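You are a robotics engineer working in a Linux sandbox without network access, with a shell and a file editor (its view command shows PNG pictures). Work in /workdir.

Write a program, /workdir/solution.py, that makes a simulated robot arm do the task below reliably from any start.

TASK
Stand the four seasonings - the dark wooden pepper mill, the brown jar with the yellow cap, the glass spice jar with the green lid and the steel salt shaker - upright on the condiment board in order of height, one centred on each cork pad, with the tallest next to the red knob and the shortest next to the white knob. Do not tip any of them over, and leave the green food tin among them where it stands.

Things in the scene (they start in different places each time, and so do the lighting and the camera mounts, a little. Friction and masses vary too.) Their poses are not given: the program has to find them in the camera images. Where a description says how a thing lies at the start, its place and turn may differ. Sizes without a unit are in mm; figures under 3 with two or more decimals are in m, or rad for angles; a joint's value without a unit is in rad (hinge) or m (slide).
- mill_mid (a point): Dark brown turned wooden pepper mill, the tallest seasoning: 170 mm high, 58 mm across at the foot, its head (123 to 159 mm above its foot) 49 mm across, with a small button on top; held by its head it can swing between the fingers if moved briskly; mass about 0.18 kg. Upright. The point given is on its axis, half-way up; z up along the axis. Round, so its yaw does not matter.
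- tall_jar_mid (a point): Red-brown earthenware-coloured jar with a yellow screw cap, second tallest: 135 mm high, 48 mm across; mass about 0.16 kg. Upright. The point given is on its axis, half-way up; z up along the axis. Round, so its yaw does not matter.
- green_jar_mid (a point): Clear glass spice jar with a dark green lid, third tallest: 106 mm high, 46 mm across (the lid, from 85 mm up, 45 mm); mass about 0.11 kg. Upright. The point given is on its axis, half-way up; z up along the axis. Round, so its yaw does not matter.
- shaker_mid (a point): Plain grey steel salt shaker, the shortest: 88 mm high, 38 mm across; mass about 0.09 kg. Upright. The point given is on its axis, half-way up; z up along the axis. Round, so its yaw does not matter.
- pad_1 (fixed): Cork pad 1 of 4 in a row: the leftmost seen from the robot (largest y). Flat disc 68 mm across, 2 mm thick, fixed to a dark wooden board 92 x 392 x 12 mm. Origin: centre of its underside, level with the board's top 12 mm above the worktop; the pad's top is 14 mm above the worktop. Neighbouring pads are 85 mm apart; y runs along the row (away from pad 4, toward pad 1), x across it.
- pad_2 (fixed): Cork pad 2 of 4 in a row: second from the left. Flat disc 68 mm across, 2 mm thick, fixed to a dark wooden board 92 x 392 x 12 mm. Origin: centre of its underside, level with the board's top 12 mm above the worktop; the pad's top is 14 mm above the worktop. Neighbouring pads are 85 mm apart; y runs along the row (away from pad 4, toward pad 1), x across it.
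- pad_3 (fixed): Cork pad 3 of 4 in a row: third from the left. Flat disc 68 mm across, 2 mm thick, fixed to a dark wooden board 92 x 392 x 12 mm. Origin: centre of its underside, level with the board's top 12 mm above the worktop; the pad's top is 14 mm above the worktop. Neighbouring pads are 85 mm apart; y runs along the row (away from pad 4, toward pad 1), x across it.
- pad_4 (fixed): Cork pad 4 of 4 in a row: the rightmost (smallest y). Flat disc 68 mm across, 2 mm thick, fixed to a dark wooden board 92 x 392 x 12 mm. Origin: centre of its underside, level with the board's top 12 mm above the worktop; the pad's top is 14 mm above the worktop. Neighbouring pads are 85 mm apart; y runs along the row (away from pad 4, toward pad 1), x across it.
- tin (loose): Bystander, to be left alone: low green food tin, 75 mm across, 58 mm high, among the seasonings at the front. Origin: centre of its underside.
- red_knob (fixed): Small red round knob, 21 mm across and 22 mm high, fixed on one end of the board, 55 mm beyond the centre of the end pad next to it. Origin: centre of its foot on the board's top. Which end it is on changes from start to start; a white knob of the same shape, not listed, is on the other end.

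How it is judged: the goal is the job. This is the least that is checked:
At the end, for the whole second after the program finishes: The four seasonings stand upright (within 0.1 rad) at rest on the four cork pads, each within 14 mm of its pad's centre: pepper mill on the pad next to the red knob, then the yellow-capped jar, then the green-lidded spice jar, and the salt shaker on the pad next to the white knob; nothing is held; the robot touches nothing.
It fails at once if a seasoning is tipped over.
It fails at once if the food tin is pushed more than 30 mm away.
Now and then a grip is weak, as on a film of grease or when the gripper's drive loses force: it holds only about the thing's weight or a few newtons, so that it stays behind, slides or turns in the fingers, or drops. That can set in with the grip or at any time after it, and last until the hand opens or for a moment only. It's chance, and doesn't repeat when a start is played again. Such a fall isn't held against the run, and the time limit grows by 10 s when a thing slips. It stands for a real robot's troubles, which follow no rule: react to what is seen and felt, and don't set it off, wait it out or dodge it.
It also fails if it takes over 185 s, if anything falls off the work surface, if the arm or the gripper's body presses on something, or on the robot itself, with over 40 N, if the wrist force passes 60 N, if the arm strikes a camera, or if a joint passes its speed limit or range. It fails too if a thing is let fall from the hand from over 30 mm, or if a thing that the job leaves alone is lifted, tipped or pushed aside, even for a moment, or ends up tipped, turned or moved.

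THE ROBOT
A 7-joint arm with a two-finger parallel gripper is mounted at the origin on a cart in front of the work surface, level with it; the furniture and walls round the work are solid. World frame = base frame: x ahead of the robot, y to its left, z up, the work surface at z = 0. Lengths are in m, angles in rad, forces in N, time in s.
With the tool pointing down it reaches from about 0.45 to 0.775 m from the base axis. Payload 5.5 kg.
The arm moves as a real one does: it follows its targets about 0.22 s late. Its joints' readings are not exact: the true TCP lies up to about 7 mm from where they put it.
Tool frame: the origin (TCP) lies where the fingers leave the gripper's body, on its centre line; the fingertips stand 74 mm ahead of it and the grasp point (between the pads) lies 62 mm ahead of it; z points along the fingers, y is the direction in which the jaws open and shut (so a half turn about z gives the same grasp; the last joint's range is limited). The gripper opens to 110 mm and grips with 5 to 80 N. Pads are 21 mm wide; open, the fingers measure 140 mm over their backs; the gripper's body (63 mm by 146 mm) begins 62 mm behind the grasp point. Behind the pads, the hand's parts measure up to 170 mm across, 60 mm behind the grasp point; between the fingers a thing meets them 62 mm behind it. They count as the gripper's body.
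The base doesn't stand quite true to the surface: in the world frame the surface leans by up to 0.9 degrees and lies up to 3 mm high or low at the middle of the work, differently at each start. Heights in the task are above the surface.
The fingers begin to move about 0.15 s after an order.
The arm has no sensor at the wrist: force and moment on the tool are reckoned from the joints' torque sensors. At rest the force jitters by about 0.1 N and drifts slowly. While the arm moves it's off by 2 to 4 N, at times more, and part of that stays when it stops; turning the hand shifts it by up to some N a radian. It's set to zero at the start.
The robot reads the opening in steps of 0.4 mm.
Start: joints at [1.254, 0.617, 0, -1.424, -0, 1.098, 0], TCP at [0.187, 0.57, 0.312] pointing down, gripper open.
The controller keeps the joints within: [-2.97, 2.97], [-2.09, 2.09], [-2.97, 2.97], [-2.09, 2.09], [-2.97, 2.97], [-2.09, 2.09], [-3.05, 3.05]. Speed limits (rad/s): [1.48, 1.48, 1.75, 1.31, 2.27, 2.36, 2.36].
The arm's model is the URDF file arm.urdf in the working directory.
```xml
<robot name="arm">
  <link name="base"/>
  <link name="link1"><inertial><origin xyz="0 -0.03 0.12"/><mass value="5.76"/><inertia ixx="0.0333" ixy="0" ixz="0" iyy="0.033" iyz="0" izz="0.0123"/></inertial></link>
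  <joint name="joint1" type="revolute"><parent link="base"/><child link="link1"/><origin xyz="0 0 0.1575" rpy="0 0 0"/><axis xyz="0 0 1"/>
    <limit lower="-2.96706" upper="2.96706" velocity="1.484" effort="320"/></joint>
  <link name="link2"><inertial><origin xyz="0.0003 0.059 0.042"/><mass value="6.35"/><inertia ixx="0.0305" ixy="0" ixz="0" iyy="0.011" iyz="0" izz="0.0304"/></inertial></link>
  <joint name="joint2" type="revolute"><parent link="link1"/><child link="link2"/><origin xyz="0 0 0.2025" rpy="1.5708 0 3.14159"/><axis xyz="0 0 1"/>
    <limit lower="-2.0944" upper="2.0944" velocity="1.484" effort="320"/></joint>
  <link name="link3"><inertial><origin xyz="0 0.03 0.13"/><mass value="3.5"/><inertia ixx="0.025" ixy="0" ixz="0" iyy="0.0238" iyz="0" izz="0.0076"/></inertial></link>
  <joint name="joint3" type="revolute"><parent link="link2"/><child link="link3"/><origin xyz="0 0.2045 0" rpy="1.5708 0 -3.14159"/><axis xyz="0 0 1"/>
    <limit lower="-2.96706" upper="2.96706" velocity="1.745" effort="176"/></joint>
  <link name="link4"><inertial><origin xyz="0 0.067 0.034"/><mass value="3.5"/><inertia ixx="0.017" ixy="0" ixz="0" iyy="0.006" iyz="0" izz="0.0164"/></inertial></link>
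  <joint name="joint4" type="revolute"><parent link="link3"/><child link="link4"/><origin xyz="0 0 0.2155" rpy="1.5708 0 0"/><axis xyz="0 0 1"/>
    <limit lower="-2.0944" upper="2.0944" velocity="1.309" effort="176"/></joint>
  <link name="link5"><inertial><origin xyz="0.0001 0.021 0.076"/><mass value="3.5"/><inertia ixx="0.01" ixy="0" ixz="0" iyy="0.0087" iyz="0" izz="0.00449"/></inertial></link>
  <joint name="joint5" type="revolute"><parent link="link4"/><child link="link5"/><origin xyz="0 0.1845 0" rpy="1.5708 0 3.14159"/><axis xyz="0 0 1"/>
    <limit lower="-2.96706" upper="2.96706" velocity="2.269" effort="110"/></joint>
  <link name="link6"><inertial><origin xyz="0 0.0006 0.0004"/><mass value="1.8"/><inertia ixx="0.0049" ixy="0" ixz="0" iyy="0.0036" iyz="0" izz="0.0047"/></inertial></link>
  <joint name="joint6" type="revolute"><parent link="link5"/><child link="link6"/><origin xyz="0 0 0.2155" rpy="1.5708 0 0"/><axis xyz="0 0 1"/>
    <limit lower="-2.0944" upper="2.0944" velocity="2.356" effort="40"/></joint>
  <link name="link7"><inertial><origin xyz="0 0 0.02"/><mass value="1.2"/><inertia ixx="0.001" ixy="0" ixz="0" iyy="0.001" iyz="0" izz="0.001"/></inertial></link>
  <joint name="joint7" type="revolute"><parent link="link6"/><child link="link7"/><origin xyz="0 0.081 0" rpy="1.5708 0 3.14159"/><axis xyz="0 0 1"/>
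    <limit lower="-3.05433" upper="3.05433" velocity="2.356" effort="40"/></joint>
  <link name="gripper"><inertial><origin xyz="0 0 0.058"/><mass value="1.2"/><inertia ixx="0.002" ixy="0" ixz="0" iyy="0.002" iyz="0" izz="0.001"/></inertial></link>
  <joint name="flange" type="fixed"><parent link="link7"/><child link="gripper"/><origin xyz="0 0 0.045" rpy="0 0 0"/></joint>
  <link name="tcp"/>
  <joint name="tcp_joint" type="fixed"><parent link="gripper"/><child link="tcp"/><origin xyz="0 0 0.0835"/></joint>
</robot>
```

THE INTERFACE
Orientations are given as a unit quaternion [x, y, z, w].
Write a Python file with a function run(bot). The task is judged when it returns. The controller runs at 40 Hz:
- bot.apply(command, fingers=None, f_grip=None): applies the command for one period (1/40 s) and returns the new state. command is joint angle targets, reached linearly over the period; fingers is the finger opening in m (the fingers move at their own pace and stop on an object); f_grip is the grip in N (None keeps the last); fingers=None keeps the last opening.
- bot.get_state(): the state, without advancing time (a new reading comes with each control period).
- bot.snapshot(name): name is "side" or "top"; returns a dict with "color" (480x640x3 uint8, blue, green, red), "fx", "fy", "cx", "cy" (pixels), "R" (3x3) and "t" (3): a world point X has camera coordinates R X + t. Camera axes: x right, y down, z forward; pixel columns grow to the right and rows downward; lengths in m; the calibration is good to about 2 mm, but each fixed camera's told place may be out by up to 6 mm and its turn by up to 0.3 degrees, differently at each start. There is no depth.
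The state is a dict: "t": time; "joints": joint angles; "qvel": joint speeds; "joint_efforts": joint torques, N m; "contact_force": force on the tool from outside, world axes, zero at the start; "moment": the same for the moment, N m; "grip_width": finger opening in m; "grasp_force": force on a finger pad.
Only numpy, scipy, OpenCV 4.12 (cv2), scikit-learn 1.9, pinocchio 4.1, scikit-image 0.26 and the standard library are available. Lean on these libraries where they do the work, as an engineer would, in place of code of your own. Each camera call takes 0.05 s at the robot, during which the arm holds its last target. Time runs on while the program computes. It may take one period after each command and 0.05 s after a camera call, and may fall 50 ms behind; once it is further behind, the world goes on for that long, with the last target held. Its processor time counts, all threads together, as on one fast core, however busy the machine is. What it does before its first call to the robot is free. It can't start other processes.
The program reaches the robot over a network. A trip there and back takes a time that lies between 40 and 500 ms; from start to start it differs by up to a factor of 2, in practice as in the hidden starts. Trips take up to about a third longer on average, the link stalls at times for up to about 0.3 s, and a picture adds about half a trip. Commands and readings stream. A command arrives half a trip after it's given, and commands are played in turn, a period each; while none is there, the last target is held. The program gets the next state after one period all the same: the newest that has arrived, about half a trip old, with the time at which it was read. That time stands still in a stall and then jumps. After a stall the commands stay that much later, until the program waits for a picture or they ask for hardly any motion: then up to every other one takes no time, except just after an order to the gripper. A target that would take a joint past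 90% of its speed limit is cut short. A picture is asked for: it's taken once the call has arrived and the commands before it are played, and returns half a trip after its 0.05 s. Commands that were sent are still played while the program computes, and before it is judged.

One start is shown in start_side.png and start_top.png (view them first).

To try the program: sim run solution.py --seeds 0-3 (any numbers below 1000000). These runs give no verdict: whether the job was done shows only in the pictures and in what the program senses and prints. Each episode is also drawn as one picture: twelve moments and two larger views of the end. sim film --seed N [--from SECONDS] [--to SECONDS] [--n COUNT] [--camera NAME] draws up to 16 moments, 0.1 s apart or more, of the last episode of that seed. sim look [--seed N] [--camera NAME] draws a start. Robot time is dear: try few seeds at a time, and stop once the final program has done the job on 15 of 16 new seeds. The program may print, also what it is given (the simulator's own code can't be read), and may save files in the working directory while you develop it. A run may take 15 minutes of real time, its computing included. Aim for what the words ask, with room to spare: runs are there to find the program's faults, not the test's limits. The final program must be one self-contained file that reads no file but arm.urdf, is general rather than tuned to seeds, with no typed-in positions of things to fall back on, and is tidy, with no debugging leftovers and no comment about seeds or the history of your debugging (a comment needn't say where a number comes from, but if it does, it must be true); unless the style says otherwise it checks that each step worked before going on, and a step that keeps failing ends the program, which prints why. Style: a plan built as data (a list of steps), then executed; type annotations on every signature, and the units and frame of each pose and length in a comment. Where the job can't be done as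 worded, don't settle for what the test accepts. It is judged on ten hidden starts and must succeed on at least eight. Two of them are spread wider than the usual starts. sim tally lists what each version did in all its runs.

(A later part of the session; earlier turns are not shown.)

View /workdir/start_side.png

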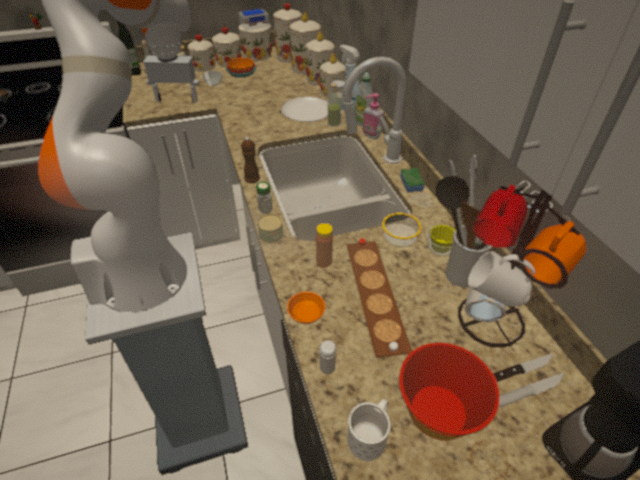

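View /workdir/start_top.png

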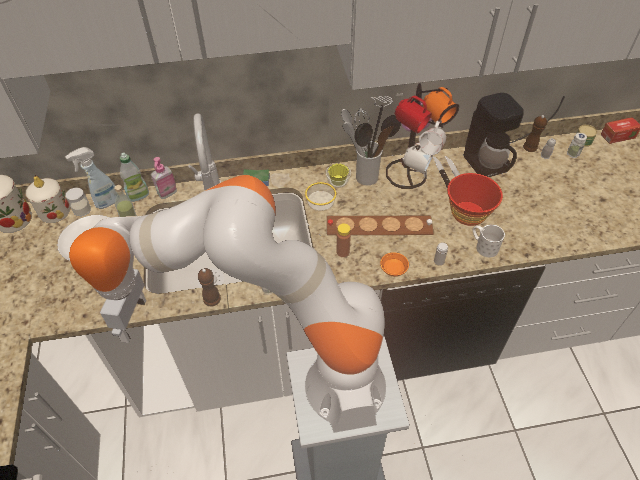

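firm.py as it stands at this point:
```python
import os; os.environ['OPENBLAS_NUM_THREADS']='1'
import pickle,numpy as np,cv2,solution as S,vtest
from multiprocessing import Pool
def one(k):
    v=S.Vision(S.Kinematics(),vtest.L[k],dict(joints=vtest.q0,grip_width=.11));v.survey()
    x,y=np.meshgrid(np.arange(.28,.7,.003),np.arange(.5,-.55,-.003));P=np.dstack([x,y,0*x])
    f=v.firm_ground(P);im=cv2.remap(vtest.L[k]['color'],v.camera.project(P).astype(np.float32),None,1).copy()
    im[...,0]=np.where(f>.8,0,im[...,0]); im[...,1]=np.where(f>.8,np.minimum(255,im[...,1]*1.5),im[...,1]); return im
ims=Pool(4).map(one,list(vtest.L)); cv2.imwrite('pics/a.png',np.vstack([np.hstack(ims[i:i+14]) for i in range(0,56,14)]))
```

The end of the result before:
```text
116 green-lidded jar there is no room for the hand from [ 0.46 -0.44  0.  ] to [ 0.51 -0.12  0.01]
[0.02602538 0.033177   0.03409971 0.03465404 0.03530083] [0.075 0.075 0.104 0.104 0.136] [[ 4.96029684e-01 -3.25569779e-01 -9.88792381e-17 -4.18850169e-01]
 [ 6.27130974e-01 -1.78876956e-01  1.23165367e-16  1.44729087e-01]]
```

```bash
cd /workdir && md5sum solution.py; sim run solution.py --seeds 22; sim run solution.py --seeds 30-33
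```

```text
5c501dd1f68ded69a5c8305a3d6f0041  solution.py
seed 22: ran (110.23 s, 7.73 s of it while the program computed)
  peaks (forces smoothed over 0.04 s; joint_speed as a share of its limit): {'wrist_N': 13.26, 'joint_speed': 0.6}
  printed:
    salt shaker: 1.0 mm from its pad's centre
    yellow-capped jar: 0.7 mm from its pad's centre
    pepper mill: 4.4 mm from its pad's centre
    green-lidded jar: 1.4 mm from its pad's centre
    Done: the four seasonings are seen standing on their pads.
seed 22 drawn, picture: /workdir/pics/film_35_22.png
1 run
seed 30: ran (105.55 s, 7.47 s of it while the program computed)
  peaks (forces smoothed over 0.04 s; joint_speed as a share of its limit): {'wrist_N': 14.36, 'joint_speed': 0.6}
  printed:
    salt shaker: 2.3 mm from its pad's centre
    pepper mill: 1.0 mm from its pad's centre
    green-lidded jar: 0.6 mm from its pad's centre
    yellow-capped jar: 0.6 mm from its pad's centre
    Done: the four seasonings are seen standing on their pads.
seed 31: ran (109.43 s, 7.68 s of it while the program computed)
  peaks (forces smoothed over 0.04 s; joint_speed as a share of its limit): {'wrist_N': 13.52, 'joint_speed': 0.6}
  printed:
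    pepper mill: 2.9 mm from its pad's centre
    green-lidded jar: 2.1 mm from its pad's centre
    yellow-capped jar: 0.7 mm from its pad's centre
    salt shaker: 0.9 mm from its pad's centre
    Done: the four seasonings are seen standing on their pads.
seed 32: ran (111.85 s, 7.73 s of it while the program computed)
  peaks (forces smoothed over 0.04 s; joint_speed as a share of its limit): {'wrist_N': 13.76, 'joint_speed': 0.6}
  printed:
    salt shaker: 1.8 mm from its pad's centre
    yellow-capped jar: 1.9 mm from its pad's centre
    pepper mill: 3.4 mm from its pad's centre
    green-lidded jar: 1.0 mm from its pad's centre
    Done: the four seasonings are seen standing on their pads.
seed 33: ran (121.37 s, 7.49 s of it while the program computed)
  peaks (forces smoothed over 0.04 s; joint_speed as a share of its limit): {'wrist_N': 21.89, 'joint_speed': 0.6}
  printed:
    green-lidded jar: 2.2 mm from its pad's centre
    yellow-capped jar: 1.2 mm from its pad's centre
    at 71 s, pick salt shaker: the grip is weak (12 N, slid 0 mm)
    salt shaker: 0.4 mm from its pad's centre
    pepper mill: 2.7 mm from its pad's centre
    Done: the four seasonings are seen standing on their pads.
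seed 30 drawn, picture: /workdir/pics/film_39_30.png
seed 31 drawn, picture: /workdir/pics/film_39_31.png
seed 32 drawn, picture: /workdir/pics/film_39_32.png
seed 33 drawn, picture: /workdir/pics/film_39_33.png
4 run
```

```bash
cd /workdir && cat > ends.py <<'E'
import sys,cv2,numpy as np
ims=[]
for f in sys.argv[1:]:
    im=cv2.imread(f); h=im[675:]
    a=np.hstack([cv2.resize(h[150:300,270:490],(396,270),interpolation=cv2.INTER_CUBIC),cv2.resize(h[190:400,830:1030],(257,270),interpolation=cv2.INTER_CUBIC)])
    cv2.putText(a,f.split('_')[-1][:-4],(5,22),0,.8,(0,255,255),2); ims.append(a)
while len(ims)%2: ims.append(ims[0]*0)
cv2.imwrite('pics/ends.png',np.vstack([np.hstack(ims[i:i+2]) for i in range(0,len(ims),2)]))
E
python ends.py pics/film_35_22.png pics/film_39_3?.png; sim run solution.py --seeds 34-39
```

View /workdir/pics/ends.png

```text
seed 34: ran (116.05 s, 7.58 s of it while the program computed)
  peaks (forces smoothed over 0.04 s; joint_speed as a share of its limit): {'wrist_N': 20.31, 'joint_speed': 0.6}
  printed:
    at 36 s, pick green-lidded jar: the grip is weak (10 N)
    green-lidded jar: 2.8 mm from its pad's centre
    salt shaker: 0.6 mm from its pad's centre
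    pepper mill: 2.2 mm from its pad's centre
    yellow-capped jar: 1.5 mm from its pad's centre
    Done: the four seasonings are seen standing on their pads.
seed 35: ran (110.73 s, 7.58 s of it while the program computed)
  peaks (forces smoothed over 0.04 s; joint_speed as a share of its limit): {'wrist_N': 20.93, 'joint_speed': 0.6}
  printed:
    at 34 s, pick pepper mill: the grip is weak (7 N)
    pepper mill: 0.7 mm from its pad's centre
    yellow-capped jar: 0.9 mm from its pad's centre
    salt shaker: 0.2 mm from its pad's centre
    green-lidded jar: 1.1 mm from its pad's centre
    Done: the four seasonings are seen standing on their pads.
seed 36: ran (126.98 s, 8.35 s of it while the program computed)
  peaks (forces smoothed over 0.04 s; joint_speed as a share of its limit): {'wrist_N': 19.31, 'joint_speed': 0.6}
  printed:
    yellow-capped jar: 1.3 mm from its pad's centre
    green-lidded jar: 1.4 mm from its pad's centre
    at 68 s, pick pepper mill: the grip is weak (10 N, slid 0 mm)
    pepper mill: 4.4 mm from its pad's centre
    at 100 s, pick salt shaker: the grip is weak (26 N, slid 0 mm)
    salt shaker: 1.6 mm from its pad's centre
    Done: the four seasonings are seen standing on their pads.
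seed 37: ran (107.92 s, 7.55 s of it while the program computed)
  peaks (forces smoothed over 0.04 s; joint_speed as a share of its limit): {'wrist_N': 14.91, 'joint_speed': 0.6}
  printed:
    salt shaker: 0.3 mm from its pad's centre
    yellow-capped jar: 0.5 mm from its pad's centre
    pepper mill: 4.5 mm from its pad's centre
    green-lidded jar: 2.1 mm from its pad's centre
    Done: the four seasonings are seen standing on their pads.
seed 38: ran (125.53 s, 8.37 s of it while the program computed)
  peaks (forces smoothed over 0.04 s; joint_speed as a share of its limit): {'wrist_N': 15.38, 'joint_speed': 0.6}
  printed:
    salt shaker: 1.6 mm from its pad's centre
    pepper mill: 0.3 mm from its pad's centre
    at 67 s, carry green-lidded jar: the grip is weak (21 N, slid 0 mm)
    green-lidded jar: 1.9 mm from its pad's centre
    yellow-capped jar: 2.1 mm from its pad's centre
    Done: the four seasonings are seen standing on their pads.
seed 39: ran (105.53 s, 6.73 s of it while the program computed)
  peaks (forces smoothed over 0.04 s; joint_speed as a share of its limit): {'wrist_N': 17.74, 'joint_speed': 0.6}
  printed:
    yellow-capped jar: 3.4 mm from its pad's centre
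    pepper mill: 1.6 mm from its pad's centre
    salt shaker: 0.9 mm from its pad's centre
    green-lidded jar: 2.1 mm from its pad's centre
    Done: the four seasonings are seen standing on their pads.
seed 34 drawn, picture: /workdir/pics/film_45_34.png
seed 35 drawn, picture: /workdir/pics/film_45_35.png
seed 36 drawn, picture: /workdir/pics/film_45_36.png
seed 37 drawn, picture: /workdir/pics/film_45_37.png
seed 38 drawn, picture: /workdir/pics/film_45_38.png
seed 39 drawn, picture: /workdir/pics/film_45_39.png
6 run
```

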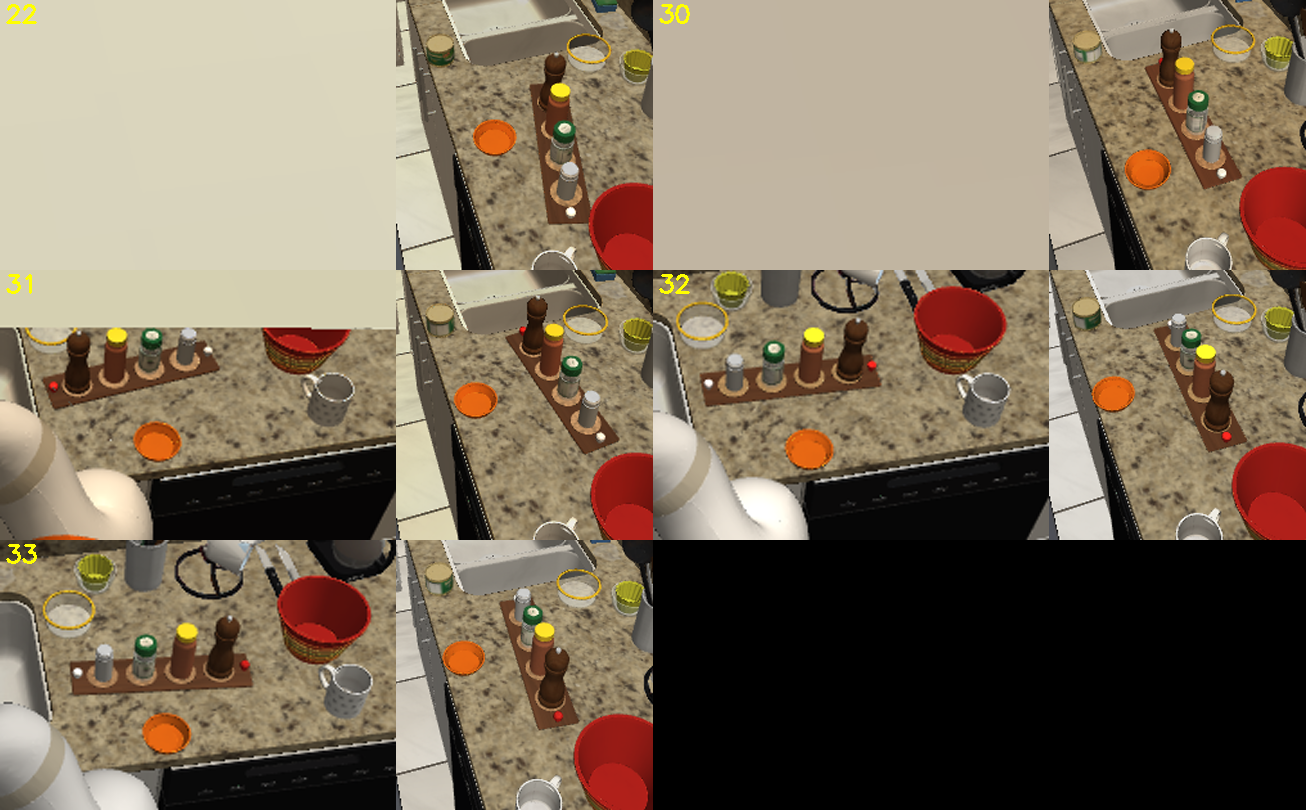

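```bash
cd /workdir && sim run solution.py --seeds 40-45; python ends.py pics/film_45_3[4-9].png $(ls -t pics/film_*_4[0-5].png | head -6 | sort); sim tally; md5sum solution.py
```

View /workdir/pics/ends.png

```text
seed 40: ran (105.66 s, 7.45 s of it while the program computed)
  peaks (forces smoothed over 0.04 s; joint_speed as a share of its limit): {'wrist_N': 22.68, 'joint_speed': 0.6}
  printed:
    green-lidded jar: 2.5 mm from its pad's centre
    salt shaker: 0.7 mm from its pad's centre
    yellow-capped jar: 0.9 mm from its pad's centre
    pepper mill: 0.9 mm from its pad's centre
    Done: the four seasonings are seen standing on their pads.
seed 41: ran (91.47 s, 6.99 s of it while the program computed)
  peaks (forces smoothed over 0.04 s; joint_speed as a share of its limit): {'wrist_N': 14.9, 'joint_speed': 0.6}
  printed:
    green-lidded jar: 0.8 mm from its pad's centre
    yellow-capped jar: 1.8 mm from its pad's centre
    pepper mill: 1.1 mm from its pad's centre
    at 79 s, find salt shaker: it is nowhere to be seen standing
    at 81 s, find salt shaker: it is nowhere to be seen standing
    at 83 s, find salt shaker: it is nowhere to be seen standing
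    at 85 s, find salt shaker: it is nowhere to be seen standing
    at 87 s, find salt shaker: it is nowhere to be seen standing
    at 89 s, find salt shaker: it is nowhere to be seen standing
    Stopped: 6 failures, the last in find salt shaker: it is nowhere to be seen standing
seed 42: ran (104.21 s, 7.49 s of it while the program computed)
  peaks (forces smoothed over 0.04 s; joint_speed as a share of its limit): {'wrist_N': 12.62, 'joint_speed': 0.6}
  printed:
    green-lidded jar: 0.5 mm from its pad's centre
    yellow-capped jar: 1.2 mm from its pad's centre
    pepper mill: 4.1 mm from its pad's centre
    salt shaker: 2.5 mm from its pad's centre
    Done: the four seasonings are seen standing on their pads.
seed 43: ran (124.42 s, 7.87 s of it while the program computed)
  peaks (forces smoothed over 0.04 s; joint_speed as a share of its limit): {'wrist_N': 14.57, 'joint_speed': 0.6}
  printed:
    at 34 s, pick salt shaker: the grip is weak (30 N)
    at 42 s, pick salt shaker: the grip is weak (10 N, slid 4 mm)
    salt shaker: 1.9 mm from its pad's centre
    yellow-capped jar: 0.9 mm from its pad's centre
    green-lidded jar: 0.2 mm from its pad's centre
    pepper mill: 0.4 mm from its pad's centre
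    Done: the four seasonings are seen standing on their pads.
seed 44: ran (110.98 s, 7.26 s of it while the program computed)
  peaks (forces smoothed over 0.04 s; joint_speed as a share of its limit): {'wrist_N': 23.33, 'joint_speed': 0.6}
  printed:
    pepper mill: 1.8 mm from its pad's centre
    yellow-capped jar: 1.6 mm from its pad's centre
    salt shaker: 1.3 mm from its pad's centre
    green-lidded jar: 3.6 mm from its pad's centre
    Done: the four seasonings are seen standing on their pads.
seed 45: ran (106.78 s, 6.92 s of it while the program computed)
  peaks (forces smoothed over 0.04 s; joint_speed as a share of its limit): {'wrist_N': 25.84, 'joint_speed': 0.6}
  printed:
    green-lidded jar: 0.4 mm from its pad's centre
    salt shaker: 2.1 mm from its pad's centre
    yellow-capped jar: 0.7 mm from its pad's centre
    pepper mill: 0.9 mm from its pad's centre
    Done: the four seasonings are seen standing on their pads.
seed 40 drawn, picture: /workdir/pics/film_51_40.png
seed 41 drawn, picture: /workdir/pics/film_51_41.png
seed 42 drawn, picture: /workdir/pics/film_51_42.png
seed 43 drawn, picture: /workdir/pics/film_51_43.png
seed 44 drawn, picture: /workdir/pics/film_51_44.png
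seed 45 drawn, picture: /workdir/pics/film_51_45.png
6 run
version 1, probe.py: 1 runs, on seeds 0; peak wrist force 0 N, highest fall 0 mm, largest shift of a thing to be left alone 0 mm
version 2, probe.py: 1 runs, on seeds 0; peak wrist force 3 N, highest fall 0 mm, largest shift of a thing to be left alone 0 mm
version 3, probe.py: 7 runs, on seeds 1-7; peak wrist force 4 N, highest fall 0 mm, largest shift of a thing to be left alone 0 mm
version 4, dev.py: 1 runs, on seeds 0; peak wrist force 39 N, highest fall 0 mm, largest shift of a thing to be left alone 0 mm
version 5, dev.py: 4 runs, on seeds 1-4; peak wrist force 23 N, highest fall 0 mm, largest shift of a thing to be left alone 0 mm
version 6, dev.py: 6 runs, on seeds 5-10; peak wrist force 22 N, highest fall 0 mm, largest shift of a thing to be left alone 0 mm
version 7, dev.py: 4 runs, on seeds 11-14; peak wrist force 19 N, highest fall 0 mm, largest shift of a thing to be left alone 0 mm
version 8, solution.py: 4 runs, on seeds 20-23; peak wrist force 21 N, highest fall 0 mm, largest shift of a thing to be left alone 0 mm
version 9, dev.py: 6 runs, on seeds 22,24-27; peak wrist force 21 N, highest fall 0 mm, largest shift of a thing to be left alone 0 mm
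version 10, solution.py as it stands: 17 runs, on seeds 22,30-45; peak wrist force 26 N, highest fall 0 mm, largest shift of a thing to be left alone 0 mm
5c501dd1f68ded69a5c8305a3d6f0041  solution.py
```

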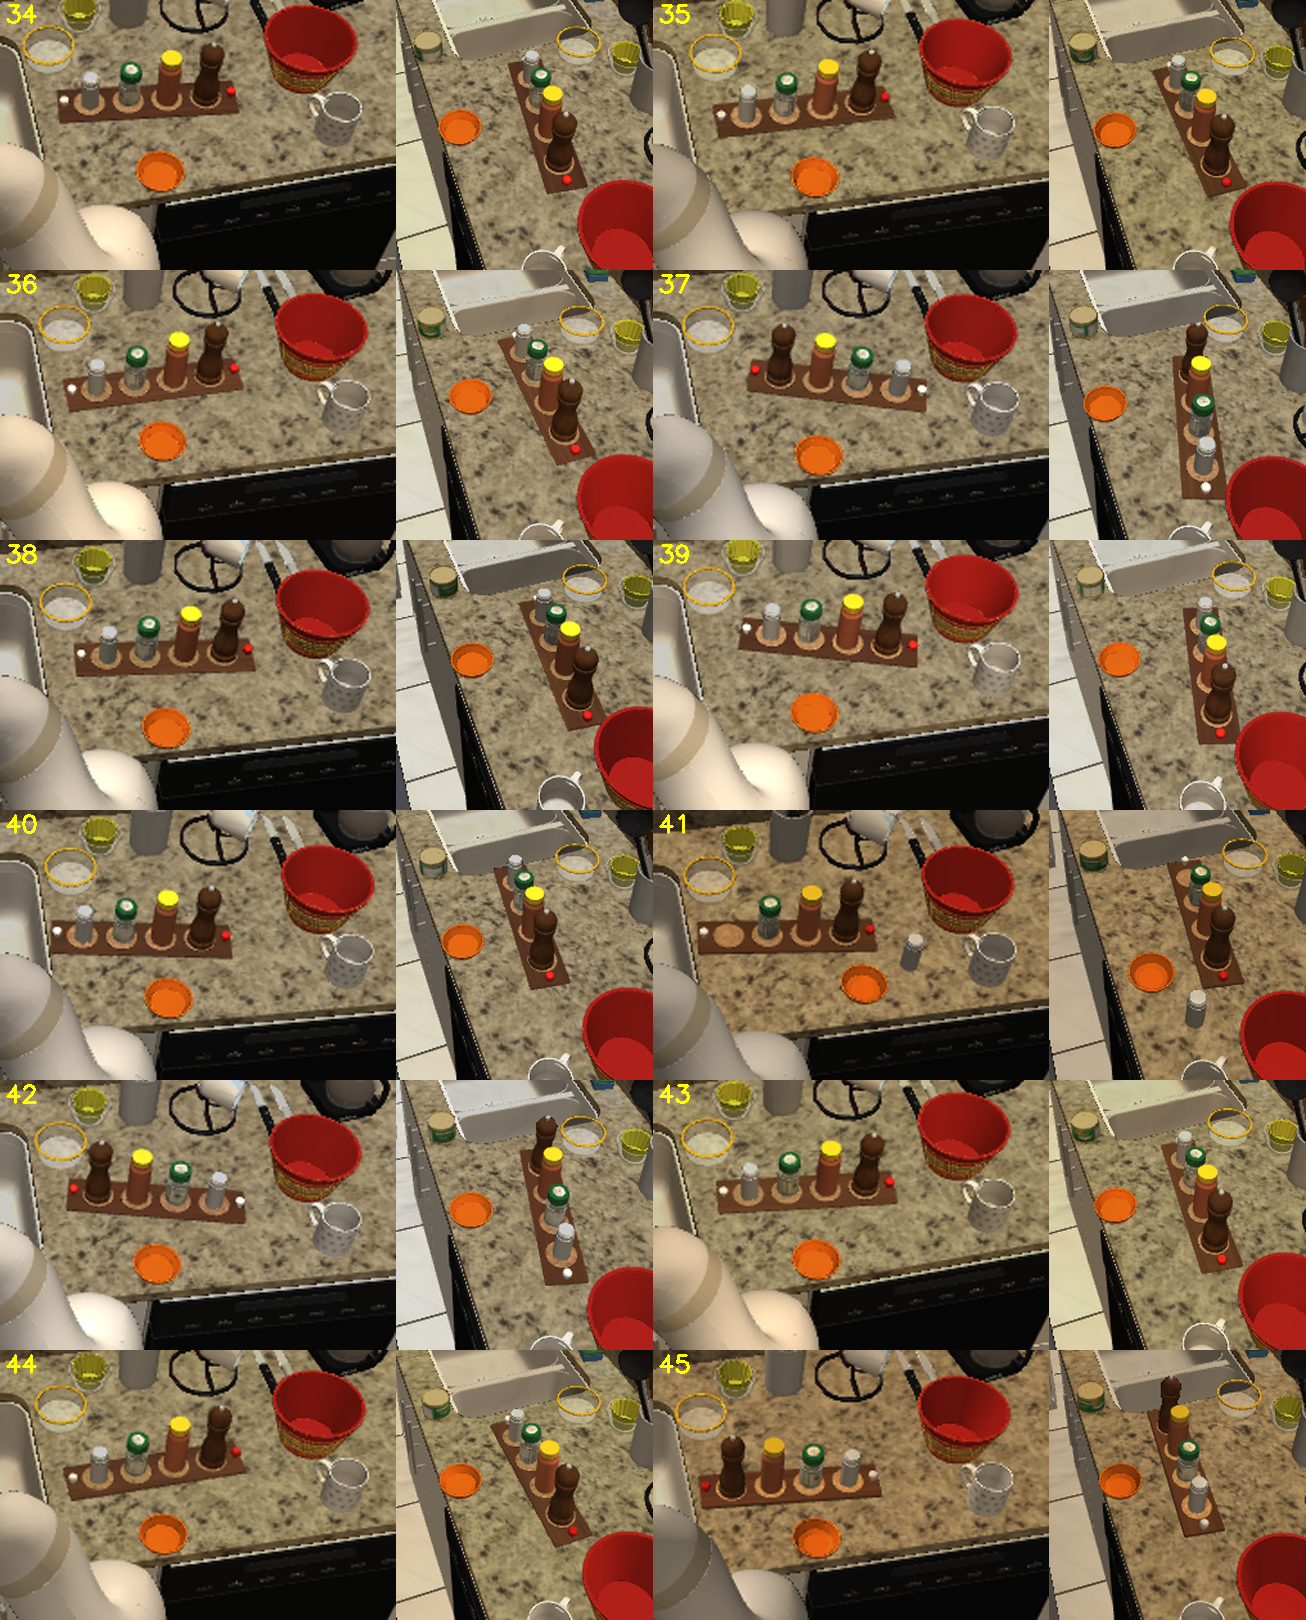

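```bash
cd /workdir && cp solution.py v10.py; sim look --help 2>&1 | head -20; grep -l looks.pkl *.py; cat reg.py; sim look --seed 41 --camera side
```

```text
usage: sim look [-h] [--seed SEED] [--camera CAMERA]

options:
  -h, --help       show this help message and exit
  --seed SEED
  --camera CAMERA
reg.py
vtest.py
from util import *
import glob
out,log=pickle.load(open('data/s0.pkl','rb')); ref=out[0]['side']
def prep(im):
    g=cv2.cvtColor(im,cv2.COLOR_BGR2GRAY).astype(np.float32); return cv2.GaussianBlur(g,(0,0),.8)
gx,gy=np.meshgrid(np.arange(.36,.9,.003),np.arange(-.75,1.1,.003)); 
pts=[(x,y) for x in np.arange(.39,.9,.04) for y in np.arange(-.75,1.2,.05)]
sift=cv2.SIFT_create(contrastThreshold=.01)
k0,d0=sift.detectAndCompute(prep(ref['color']).astype(np.uint8),None)
res={}
for f in sorted(glob.glob('data/look*.png')):
    im=cv2.imread(f); k1,d1=sift.detectAndCompute(prep(im).astype(np.uint8),None)
    P=[];U=[]
    for a,b in cv2.BFMatcher().knnMatch(d0,d1,2):
        X=onz(ref,k0[a.queryIdx].pt,0); hsv=cv2.cvtColor(cv2.blur(ref['color'],(9,9)),cv2.COLOR_BGR2HSV)[int(k0[a.queryIdx].pt[1]),int(k0[a.queryIdx].pt[0])] if a.distance<.8*b.distance else None
        if hsv is not None and .35<X[0]<.92 and -.8<X[1]<1.3 and 15<hsv[0]<28 and 50<hsv[1]<125: P.append(X);U.append(k1[a.trainIdx].pt)
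    P=np.array(P);U=np.array(U)
    ok,r,t,inl=cv2.solvePnPRansac(P,U,K(ref),None,cv2.Rodrigues(ref['R'])[0],ref['t'].copy().reshape(3,1),True,500,1.0)
    R=cv2.Rodrigues(r)[0];t=t.ravel(); print(f,im.shape,len(inl),(-R.T@t).round(3))
    res[f[9:12]]=dict(ref,color=im,R=R,t=t)
pickle.dump(res,open('data/looks.pkl','wb'))
ims=[d['color'][110:430,220:440] for d in res.values()]
cv2.imwrite('pics/a.png',np.vstack([np.hstack(ims[i:i+12]) for i in range(0,48,12)]))
for c,s in log[:120:4]: print(round(s['t'],3),(c-s['joints'])[[0,1,6]].round(4),s['contact_force'].round(1))
picture: /workdir/pics/look_53.png
```

```bash
cd /workdir && cp pics/look_53.png data/look041.png && for s in 045 $(seq 200 279); do p=$(sim look --seed $((10#$s)) --camera side | grep -o '/workdir.*png'); mv $p data/look$s.png; done; sed -i '/^ims=/,$d' reg.py; python reg.py | awk '{print $5}' | sort -n | head -5; cat > col.py <<'E'
import os; os.environ['OPENBLAS_NUM_THREADS']='1'
import pickle,numpy as np,cv2,solution as S,vtest
from multiprocessing import Pool
def one(k):
    cv2.setNumThreads(1); S.SEEN_SCORE=.48
    v=S.Vision(S.Kinematics(),vtest.L[k],dict(joints=vtest.q0,grip_width=.11))
    try: v.survey(); v.red_knob_at_pad_1()
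    except S.Failure as e: return k,str(e)
    sc=dict(v.scores)
    if S.SHAKER not in v.things:
        S.SEEN_SCORE=.1; v.search(v.first,S.SHAKER); v.measure(v.first,S.SHAKER)
    pt=S.board_patches(v.board())+v.patches(v.first,v.feet());cn=S.colours_of(pt);A=S.draw(v.camera,pt,cn,S.Window(np.array([0,0]),np.array([640,480]))); cols={}
    for i,c in enumerate(cn):
        m=A[...,i]>max(.5,.85*A[...,i].max())
        if m.any(): cols[c]=np.median(v.first._log_image[m],0)
    return k,{s.name[:3]:round(x,2) for s,x in sc.items()},cols,v.references,v.feet().get(S.SHAKER)
if __name__=='__main__':
    R=Pool(4).map(one,list(vtest.L)); pickle.dump(R,open('data/col.pkl','wb'))
    np.set_printoptions(precision=2,suppress=True)
    for r in R:
        if len(r)==2: print(r)
        elif min(r[1].values())<.65: print(r[0],r[1],r[4],r[2].get('steel',0)-r[3]['side'],r[2].get('steel lit',0)-r[3]['up'],r[3])
E
python col.py
```

```text
315
337
340
346
349
041 {'yel': 0.93, 'pep': 0.9, 'gre': 0.86, 'foo': 0.9, 'sal': 0.33} [0.46 0.04 0.  ] [-0.06  0.04  0.2 ] [ 0.22 -0.09  0.26] {'up': array([-0.32,  0.15,  4.78], dtype=float32), 'side': array([-0.06,  0.03,  4.3 ], dtype=float32)}
112 {'yel': 0.9, 'pep': 0.84, 'gre': 0.52, 'foo': 0.82, 'sal': 0.67} [ 0.45 -0.01 -0.  ] [-0.06  0.04  0.05] [ 0.23 -0.1   0.36] {'up': array([-0.2 ,  0.08,  4.68], dtype=float32), 'side': array([-0.05,  0.03,  4.52], dtype=float32)}
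119 {'yel': 0.92, 'pep': 0.89, 'gre': 0.91, 'foo': 0.87, 'sal': 0.35} [0.4  0.42 0.  ] [-0.27  0.06  0.2 ] [ 0.24 -0.1   0.35] {'up': array([-0.23,  0.09,  4.74], dtype=float32), 'side': array([-0.02, -0.01,  4.41], dtype=float32)}
120 {'yel': 0.89, 'pep': 0.88, 'gre': 0.91, 'foo': 0.84, 'sal': 0.33} [0.66 0.04 0.  ] [-0.07  0.05  0.22] [ 0.21 -0.08  0.29] {'up': array([-0.22,  0.09,  4.74], dtype=float32), 'side': array([-0.03,  0.01,  4.36], dtype=float32)}
121 {'yel': 0.93, 'pep': 0.91, 'gre': 0.9, 'foo': 0.82, 'sal': 0.29} [0.56 0.07 0.  ] [-0.04  0.03  0.13] [ 0.23 -0.09  0.28] {'up': array([-0.31,  0.14,  4.79], dtype=float32), 'side': array([-0.05,  0.03,  4.49], dtype=float32)}
134 {'yel': 0.62, 'pep': 0.85, 'gre': 0.89, 'foo': 0.87, 'sal': 0.8} [ 0.45 -0.04  0.  ] [-0.06  0.05  0.04] [ 0.24 -0.1   0.35] {'up': array([-0.25,  0.08,  4.81], dtype=float32), 'side': array([-0.07,  0.04,  4.51], dtype=float32)}
135 {'yel': 0.85, 'pep': 0.84, 'gre': 0.9, 'foo': 0.57, 'sal': 0.54} [0.4  0.21 0.  ] [-0.07  0.04  0.07] [ 0.27 -0.14  0.39] {'up': array([-0.38,  0.15,  4.8 ], dtype=float32), 'side': array([-0.09,  0.06,  4.45], dtype=float32)}
142 {'yel': 0.92, 'pep': 0.87, 'gre': 0.92, 'foo': 0.9, 'sal': 0.29} [ 0.52  0.07 -0.  ] [-0.05  0.03  0.18] [ 0.19 -0.1   0.33] {'up': array([-0.2 ,  0.09,  4.81], dtype=float32), 'side': array([-0.07,  0.05,  4.39], dtype=float32)}
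145 {'yel': 0.93, 'pep': 0.85, 'gre': 0.88, 'foo': 0.92, 'sal': 0.64} [0.41 0.2  0.  ] [-0.05  0.04  0.1 ] [ 0.22 -0.1   0.32] {'up': array([-0.19,  0.08,  4.85], dtype=float32), 'side': array([-0.05,  0.02,  4.55], dtype=float32)}
211 {'yel': 0.93, 'pep': 0.83, 'gre': 0.84, 'foo': 0.92, 'sal': 0.45} [0.41 0.21 0.  ] [-0.06  0.04  0.08] [ 0.25 -0.11  0.36] {'up': array([-0.31,  0.13,  4.74], dtype=float32), 'side': array([-0.03,  0.01,  4.79], dtype=float32)}
213 {'yel': 0.91, 'pep': 0.88, 'gre': 0.91, 'foo': 0.93, 'sal': 0.54} [ 0.39  0.38 -0.  ] [-0.08  0.04 -0.  ] [ 0.23 -0.1   0.31] {'up': array([-0.28,  0.09,  4.77], dtype=float32), 'side': array([-0.06,  0.05,  4.5 ], dtype=float32)}
220 {'yel': 0.59, 'pep': 0.89, 'gre': 0.9, 'foo': 0.84, 'sal': 0.92} [ 0.43 -0.09  0.  ] [-0.06  0.04  0.08] [ 0.25 -0.1   0.35] {'up': array([-0.34,  0.15,  4.88], dtype=float32), 'side': array([-0.06,  0.07,  4.42], dtype=float32)}
224 {'yel': 0.93, 'pep': 0.91, 'gre': 0.91, 'foo': 0.9, 'sal': 0.62} [0.4  0.41 0.  ] [-0.07  0.04  0.05] [ 0.22 -0.1   0.33] {'up': array([-0.21,  0.08,  4.83], dtype=float32), 'side': array([-0.08,  0.04,  4.6 ], dtype=float32)}
226 {'yel': 0.84, 'pep': 0.87, 'gre': 0.85, 'foo': 0.8, 'sal': 0.54} [ 0.39  0.26 -0.  ] [-0.08  0.05  0.05] [ 0.23 -0.1   0.35] {'up': array([-0.25,  0.07,  4.79], dtype=float32), 'side': array([-0.12,  0.08,  4.66], dtype=float32)}
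229 {'yel': 0.8, 'pep': 0.59, 'gre': 0.85, 'foo': 0.89, 'sal': 0.86} [ 0.43 -0.04  0.  ] [-0.07  0.05  0.04] [ 0.27 -0.1   0.32] {'up': array([-0.41,  0.07,  4.78], dtype=float32), 'side': array([-0.12,  0.05,  4.76], dtype=float32)}
230 {'yel': 0.96, 'pep': 0.87, 'gre': 0.88, 'foo': 0.93, 'sal': 0.52} [0.4  0.15 0.  ] [-0.06  0.04  0.05] [ 0.22 -0.1   0.34] {'up': array([-0.21,  0.09,  4.72], dtype=float32), 'side': array([-0.08,  0.04,  4.58], dtype=float32)}
237 {'yel': 0.94, 'pep': 0.86, 'gre': 0.91, 'foo': 0.85, 'sal': 0.6} [0.39 0.31 0.  ] [-0.07  0.05  0.06] [ 0.25 -0.1   0.29] {'up': array([-0.32,  0.14,  4.77], dtype=float32), 'side': array([-0.03,  0.01,  4.39], dtype=float32)}
238 {'yel': 0.94, 'pep': 0.9, 'gre': 0.9, 'foo': 0.87, 'sal': 0.59} [ 0.4   0.17 -0.  ] [-0.07  0.05  0.07] [ 0.24 -0.1   0.35] {'up': array([-0.28,  0.11,  4.77], dtype=float32), 'side': array([ 0.  , -0.01,  4.48], dtype=float32)}
242 {'yel': 0.92, 'pep': 0.89, 'gre': 0.92, 'foo': 0.83, 'sal': 0.34} [ 0.57  0.06 -0.  ] [-0.05  0.04  0.14] [ 0.2  -0.08  0.35] {'up': array([-0.21,  0.09,  4.85], dtype=float32), 'side': array([-0.04,  0.03,  4.53], dtype=float32)}
248 {'yel': 0.5, 'pep': 0.87, 'gre': 0.9, 'foo': 0.81, 'sal': 0.93} [ 0.43 -0.35  0.  ] [-0.06  0.04  0.06] [ 0.24 -0.1   0.35] {'up': array([-0.23,  0.08,  4.81], dtype=float32), 'side': array([-0.04,  0.  ,  4.37], dtype=float32)}
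256 {'yel': 0.93, 'pep': 0.89, 'gre': 0.41, 'foo': 0.78, 'sal': 0.92} [ 0.45 -0.11  0.  ] [-0.07  0.04  0.07] [ 0.24 -0.1   0.37] {'up': array([-0.33,  0.15,  4.8 ], dtype=float32), 'side': array([-0.05,  0.04,  4.36], dtype=float32)}
265 {'yel': 0.52, 'pep': 0.9, 'gre': 0.91, 'foo': 0.91, 'sal': 0.94} [ 0.49 -0.17  0.  ] [-0.07  0.05  0.05] [ 0.23 -0.1   0.34] {'up': array([-0.21,  0.08,  4.78], dtype=float32), 'side': array([-0.01,  0.  ,  4.64], dtype=float32)}
269 {'yel': 0.91, 'pep': 0.9, 'gre': 0.9, 'foo': 0.78, 'sal': 0.53} [0.39 0.32 0.  ] [-0.08  0.05  0.07] [ 0.23 -0.1   0.36] {'up': array([-0.24,  0.09,  4.84], dtype=float32), 'side': array([-0.05,  0.01,  4.39], dtype=float32)}
272 {'yel': 0.95, 'pep': 0.81, 'gre': 0.89, 'foo': 0.92, 'sal': 0.6} [0.41 0.18 0.  ] [-0.07  0.03  0.05] [ 0.24 -0.1   0.32] {'up': array([-0.25,  0.1 ,  4.77], dtype=float32), 'side': array([-0.04,  0.03,  4.74], dtype=float32)}
276 {'yel': 0.87, 'pep': 0.83, 'gre': 0.9, 'foo': 0.85, 'sal': 0.49} [ 0.39  0.38 -0.  ] [-0.07  0.06 -0.03] [ 0.23 -0.09  0.36] {'up': array([-0.2 ,  0.08,  4.67], dtype=float32), 'side': array([-0.07,  0.05,  4.44], dtype=float32)}
278 {'yel': 0.9, 'pep': 0.83, 'gre': 0.58, 'foo': 0.81, 'sal': 0.82} [0.39 0.35 0.  ] [-0.06  0.05  0.05] [ 0.26 -0.11  0.35] {'up': array([-0.32,  0.15,  4.74], dtype=float32), 'side': array([-0.03,  0.01,  4.58], dtype=float32)}
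2 {'yel': 0.93, 'pep': 0.87, 'gre': 0.77, 'foo': 0.62, 'sal': 0.9} [ 0.4 -0.4  0. ] [-0.06  0.04  0.03] [ 0.31 -0.1   0.33] {'up': array([-0.29,  0.08,  4.96], dtype=float32), 'side': array([-0.04,  0.02,  4.55], dtype=float32)}
5 {'yel': 0.91, 'pep': 0.9, 'gre': 0.85, 'foo': 0.88, 'sal': 0.32} [0.53 0.06 0.  ] [-0.06  0.06  0.15] [ 0.18 -0.1   0.35] {'up': array([-0.18,  0.08,  4.8 ], dtype=float32), 'side': array([-0.08,  0.04,  4.47], dtype=float32)}
```

```bash
cd /workdir && cat > c2.py <<'E'
import pickle,numpy as np,cv2,solution as S,vtest
np.set_printoptions(precision=2,suppress=True,linewidth=150)
ims=[]
for k,xy in (('041',None),('211',(.41,.21)),('276',(.39,.38)),('135',(.4,.21)),('242',None)):
    v=S.Vision(S.Kinematics(),vtest.L[k],dict(joints=vtest.q0,grip_width=.11)); v.survey(); p=v.first
    cut=lambda im:cv2.resize(np.uint8(im)[130:420,230:430],None,fx=1.6,fy=1.6)
    g=lambda c:cv2.cvtColor(cut(255*p.likeness(c)),cv2.COLOR_GRAY2BGR)
    ims.append(np.vstack([cut(p.image),g('steel'),g('steel lit')]))
    if k=='041':
        for y in range(342,376,3): print(y,p._log_image[y,355:364:4]-p.references['side'] if 0 else (p._log_image[y,358]-p.references['side'],p._log_image[y,358]-p.references['up']))
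cv2.imwrite('pics/a.png',np.hstack(ims))
E
python c2.py
```

View /workdir/pics/a.png

```text
342 (array([-0.28,  0.13,  0.58], dtype=float32), array([-0.02,  0.01,  0.1 ], dtype=float32))
345 (array([-0.27,  0.12,  0.61], dtype=float32), array([-0.01,  0.  ,  0.14], dtype=float32))
348 (array([-0.28,  0.13,  0.59], dtype=float32), array([-0.01,  0.01,  0.12], dtype=float32))
351 (array([-0.28,  0.14,  0.53], dtype=float32), array([-0.02,  0.02,  0.05], dtype=float32))
354 (array([-0.26,  0.13,  0.53], dtype=float32), array([-0.  ,  0.01,  0.05], dtype=float32))
357 (array([-0.26,  0.13,  0.52], dtype=float32), array([0.  , 0.01, 0.05], dtype=float32))
360 (array([-0.26,  0.13,  0.56], dtype=float32), array([-0.  ,  0.01,  0.09], dtype=float32))
363 (array([-0.29,  0.15,  0.47], dtype=float32), array([-0.03,  0.03, -0.  ], dtype=float32))
366 (array([-0.27,  0.13,  0.5 ], dtype=float32), array([-0.01,  0.  ,  0.02], dtype=float32))
369 (array([-0.29,  0.14,  0.48], dtype=float32), array([-0.03,  0.01,  0.  ], dtype=float32))
372 (array([-0.28,  0.12,  0.54], dtype=float32), array([-0.02,  0.  ,  0.06], dtype=float32))
375 (array([-0.25,  0.13,  0.52], dtype=float32), array([0.01, 0.  , 0.05], dtype=float32))
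```

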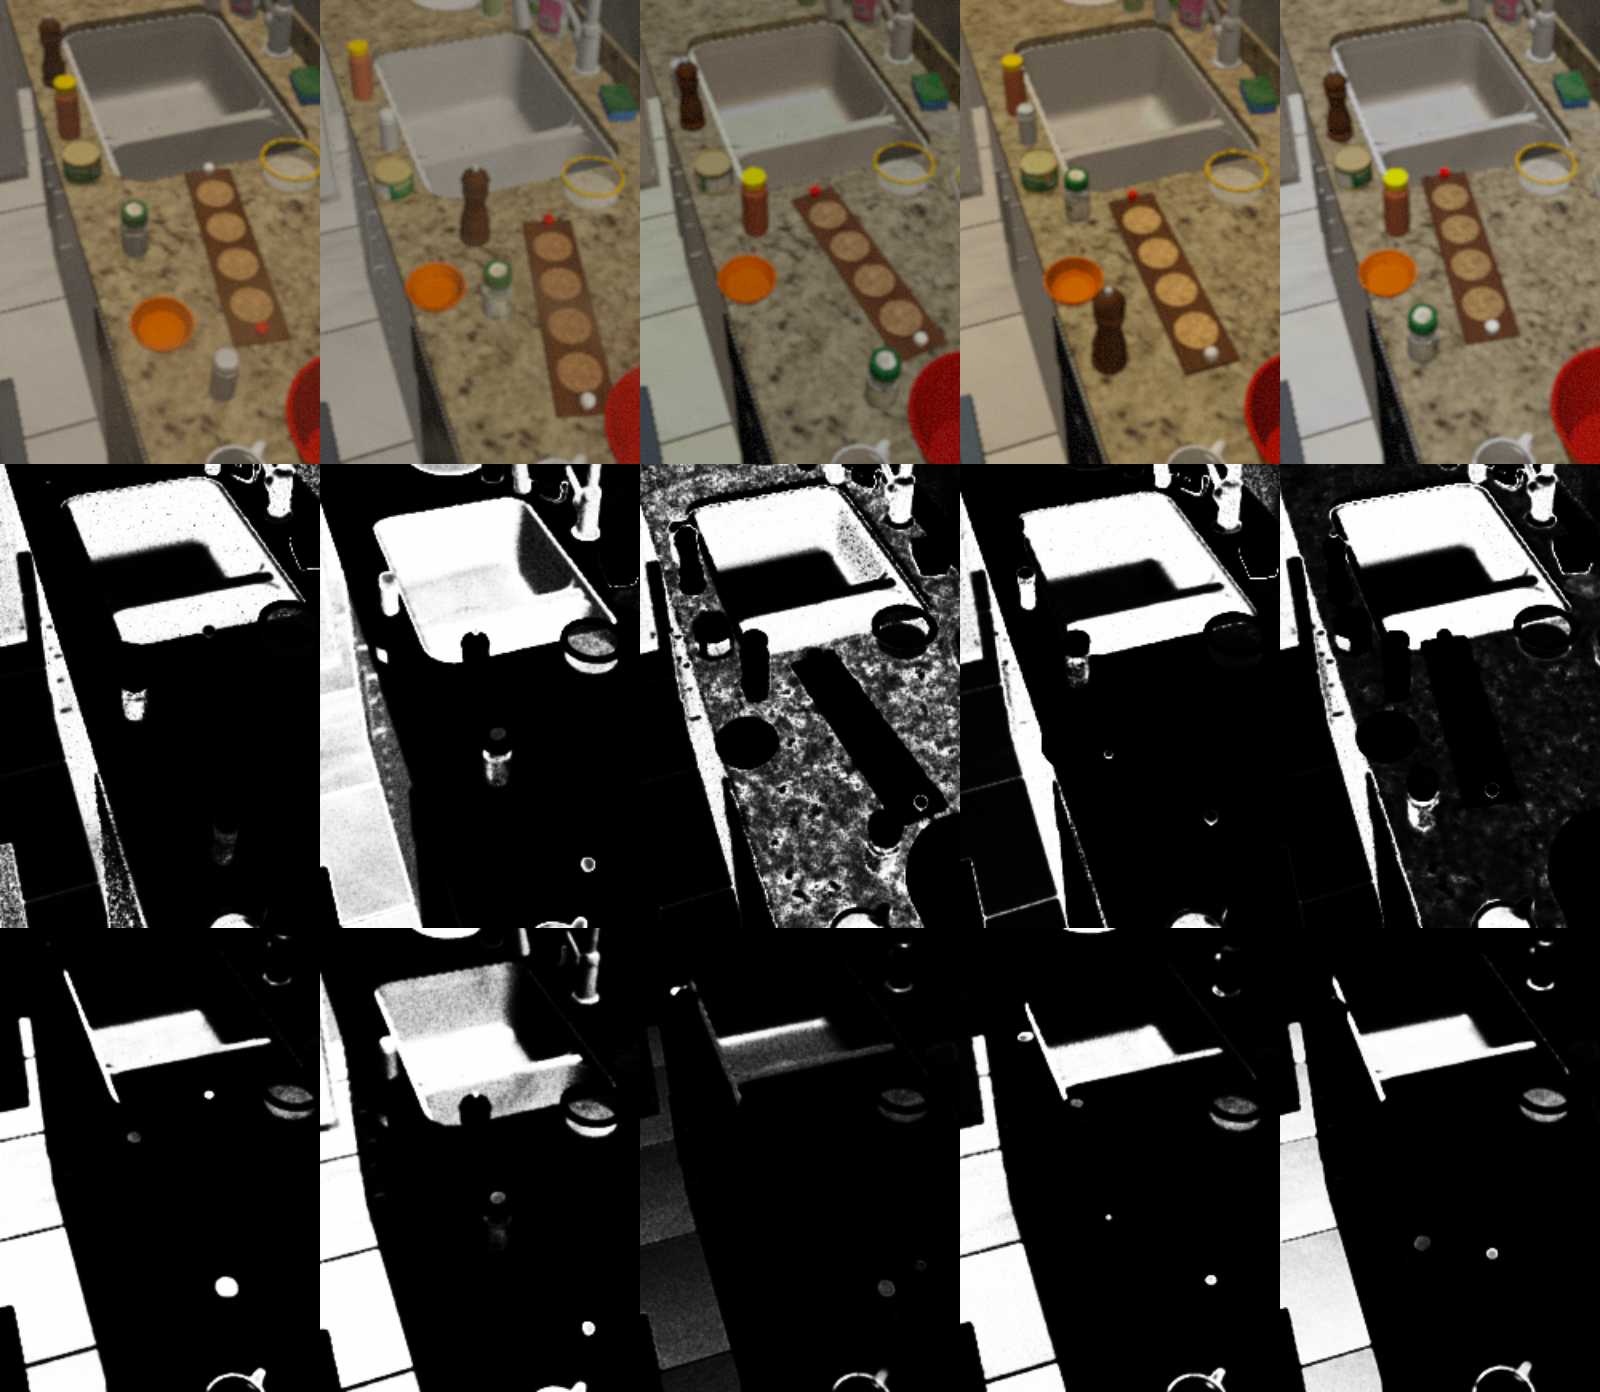

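```bash
cd /workdir && cmp solution.py v10.py && rm v10.py; grep -n -i -E "seed|debug|todo|pickle|open\(|imwrite" solution.py; sim tally | tail -1; python -c "
import pickle;print(len(pickle.load(open('data/col.pkl','rb'))))"
```

```text
version 10, solution.py as it stands: 17 runs, on seeds 22,30-45; peak wrist force 26 N, highest fall 0 mm, largest shift of a thing to be left alone 0 mm
138
```

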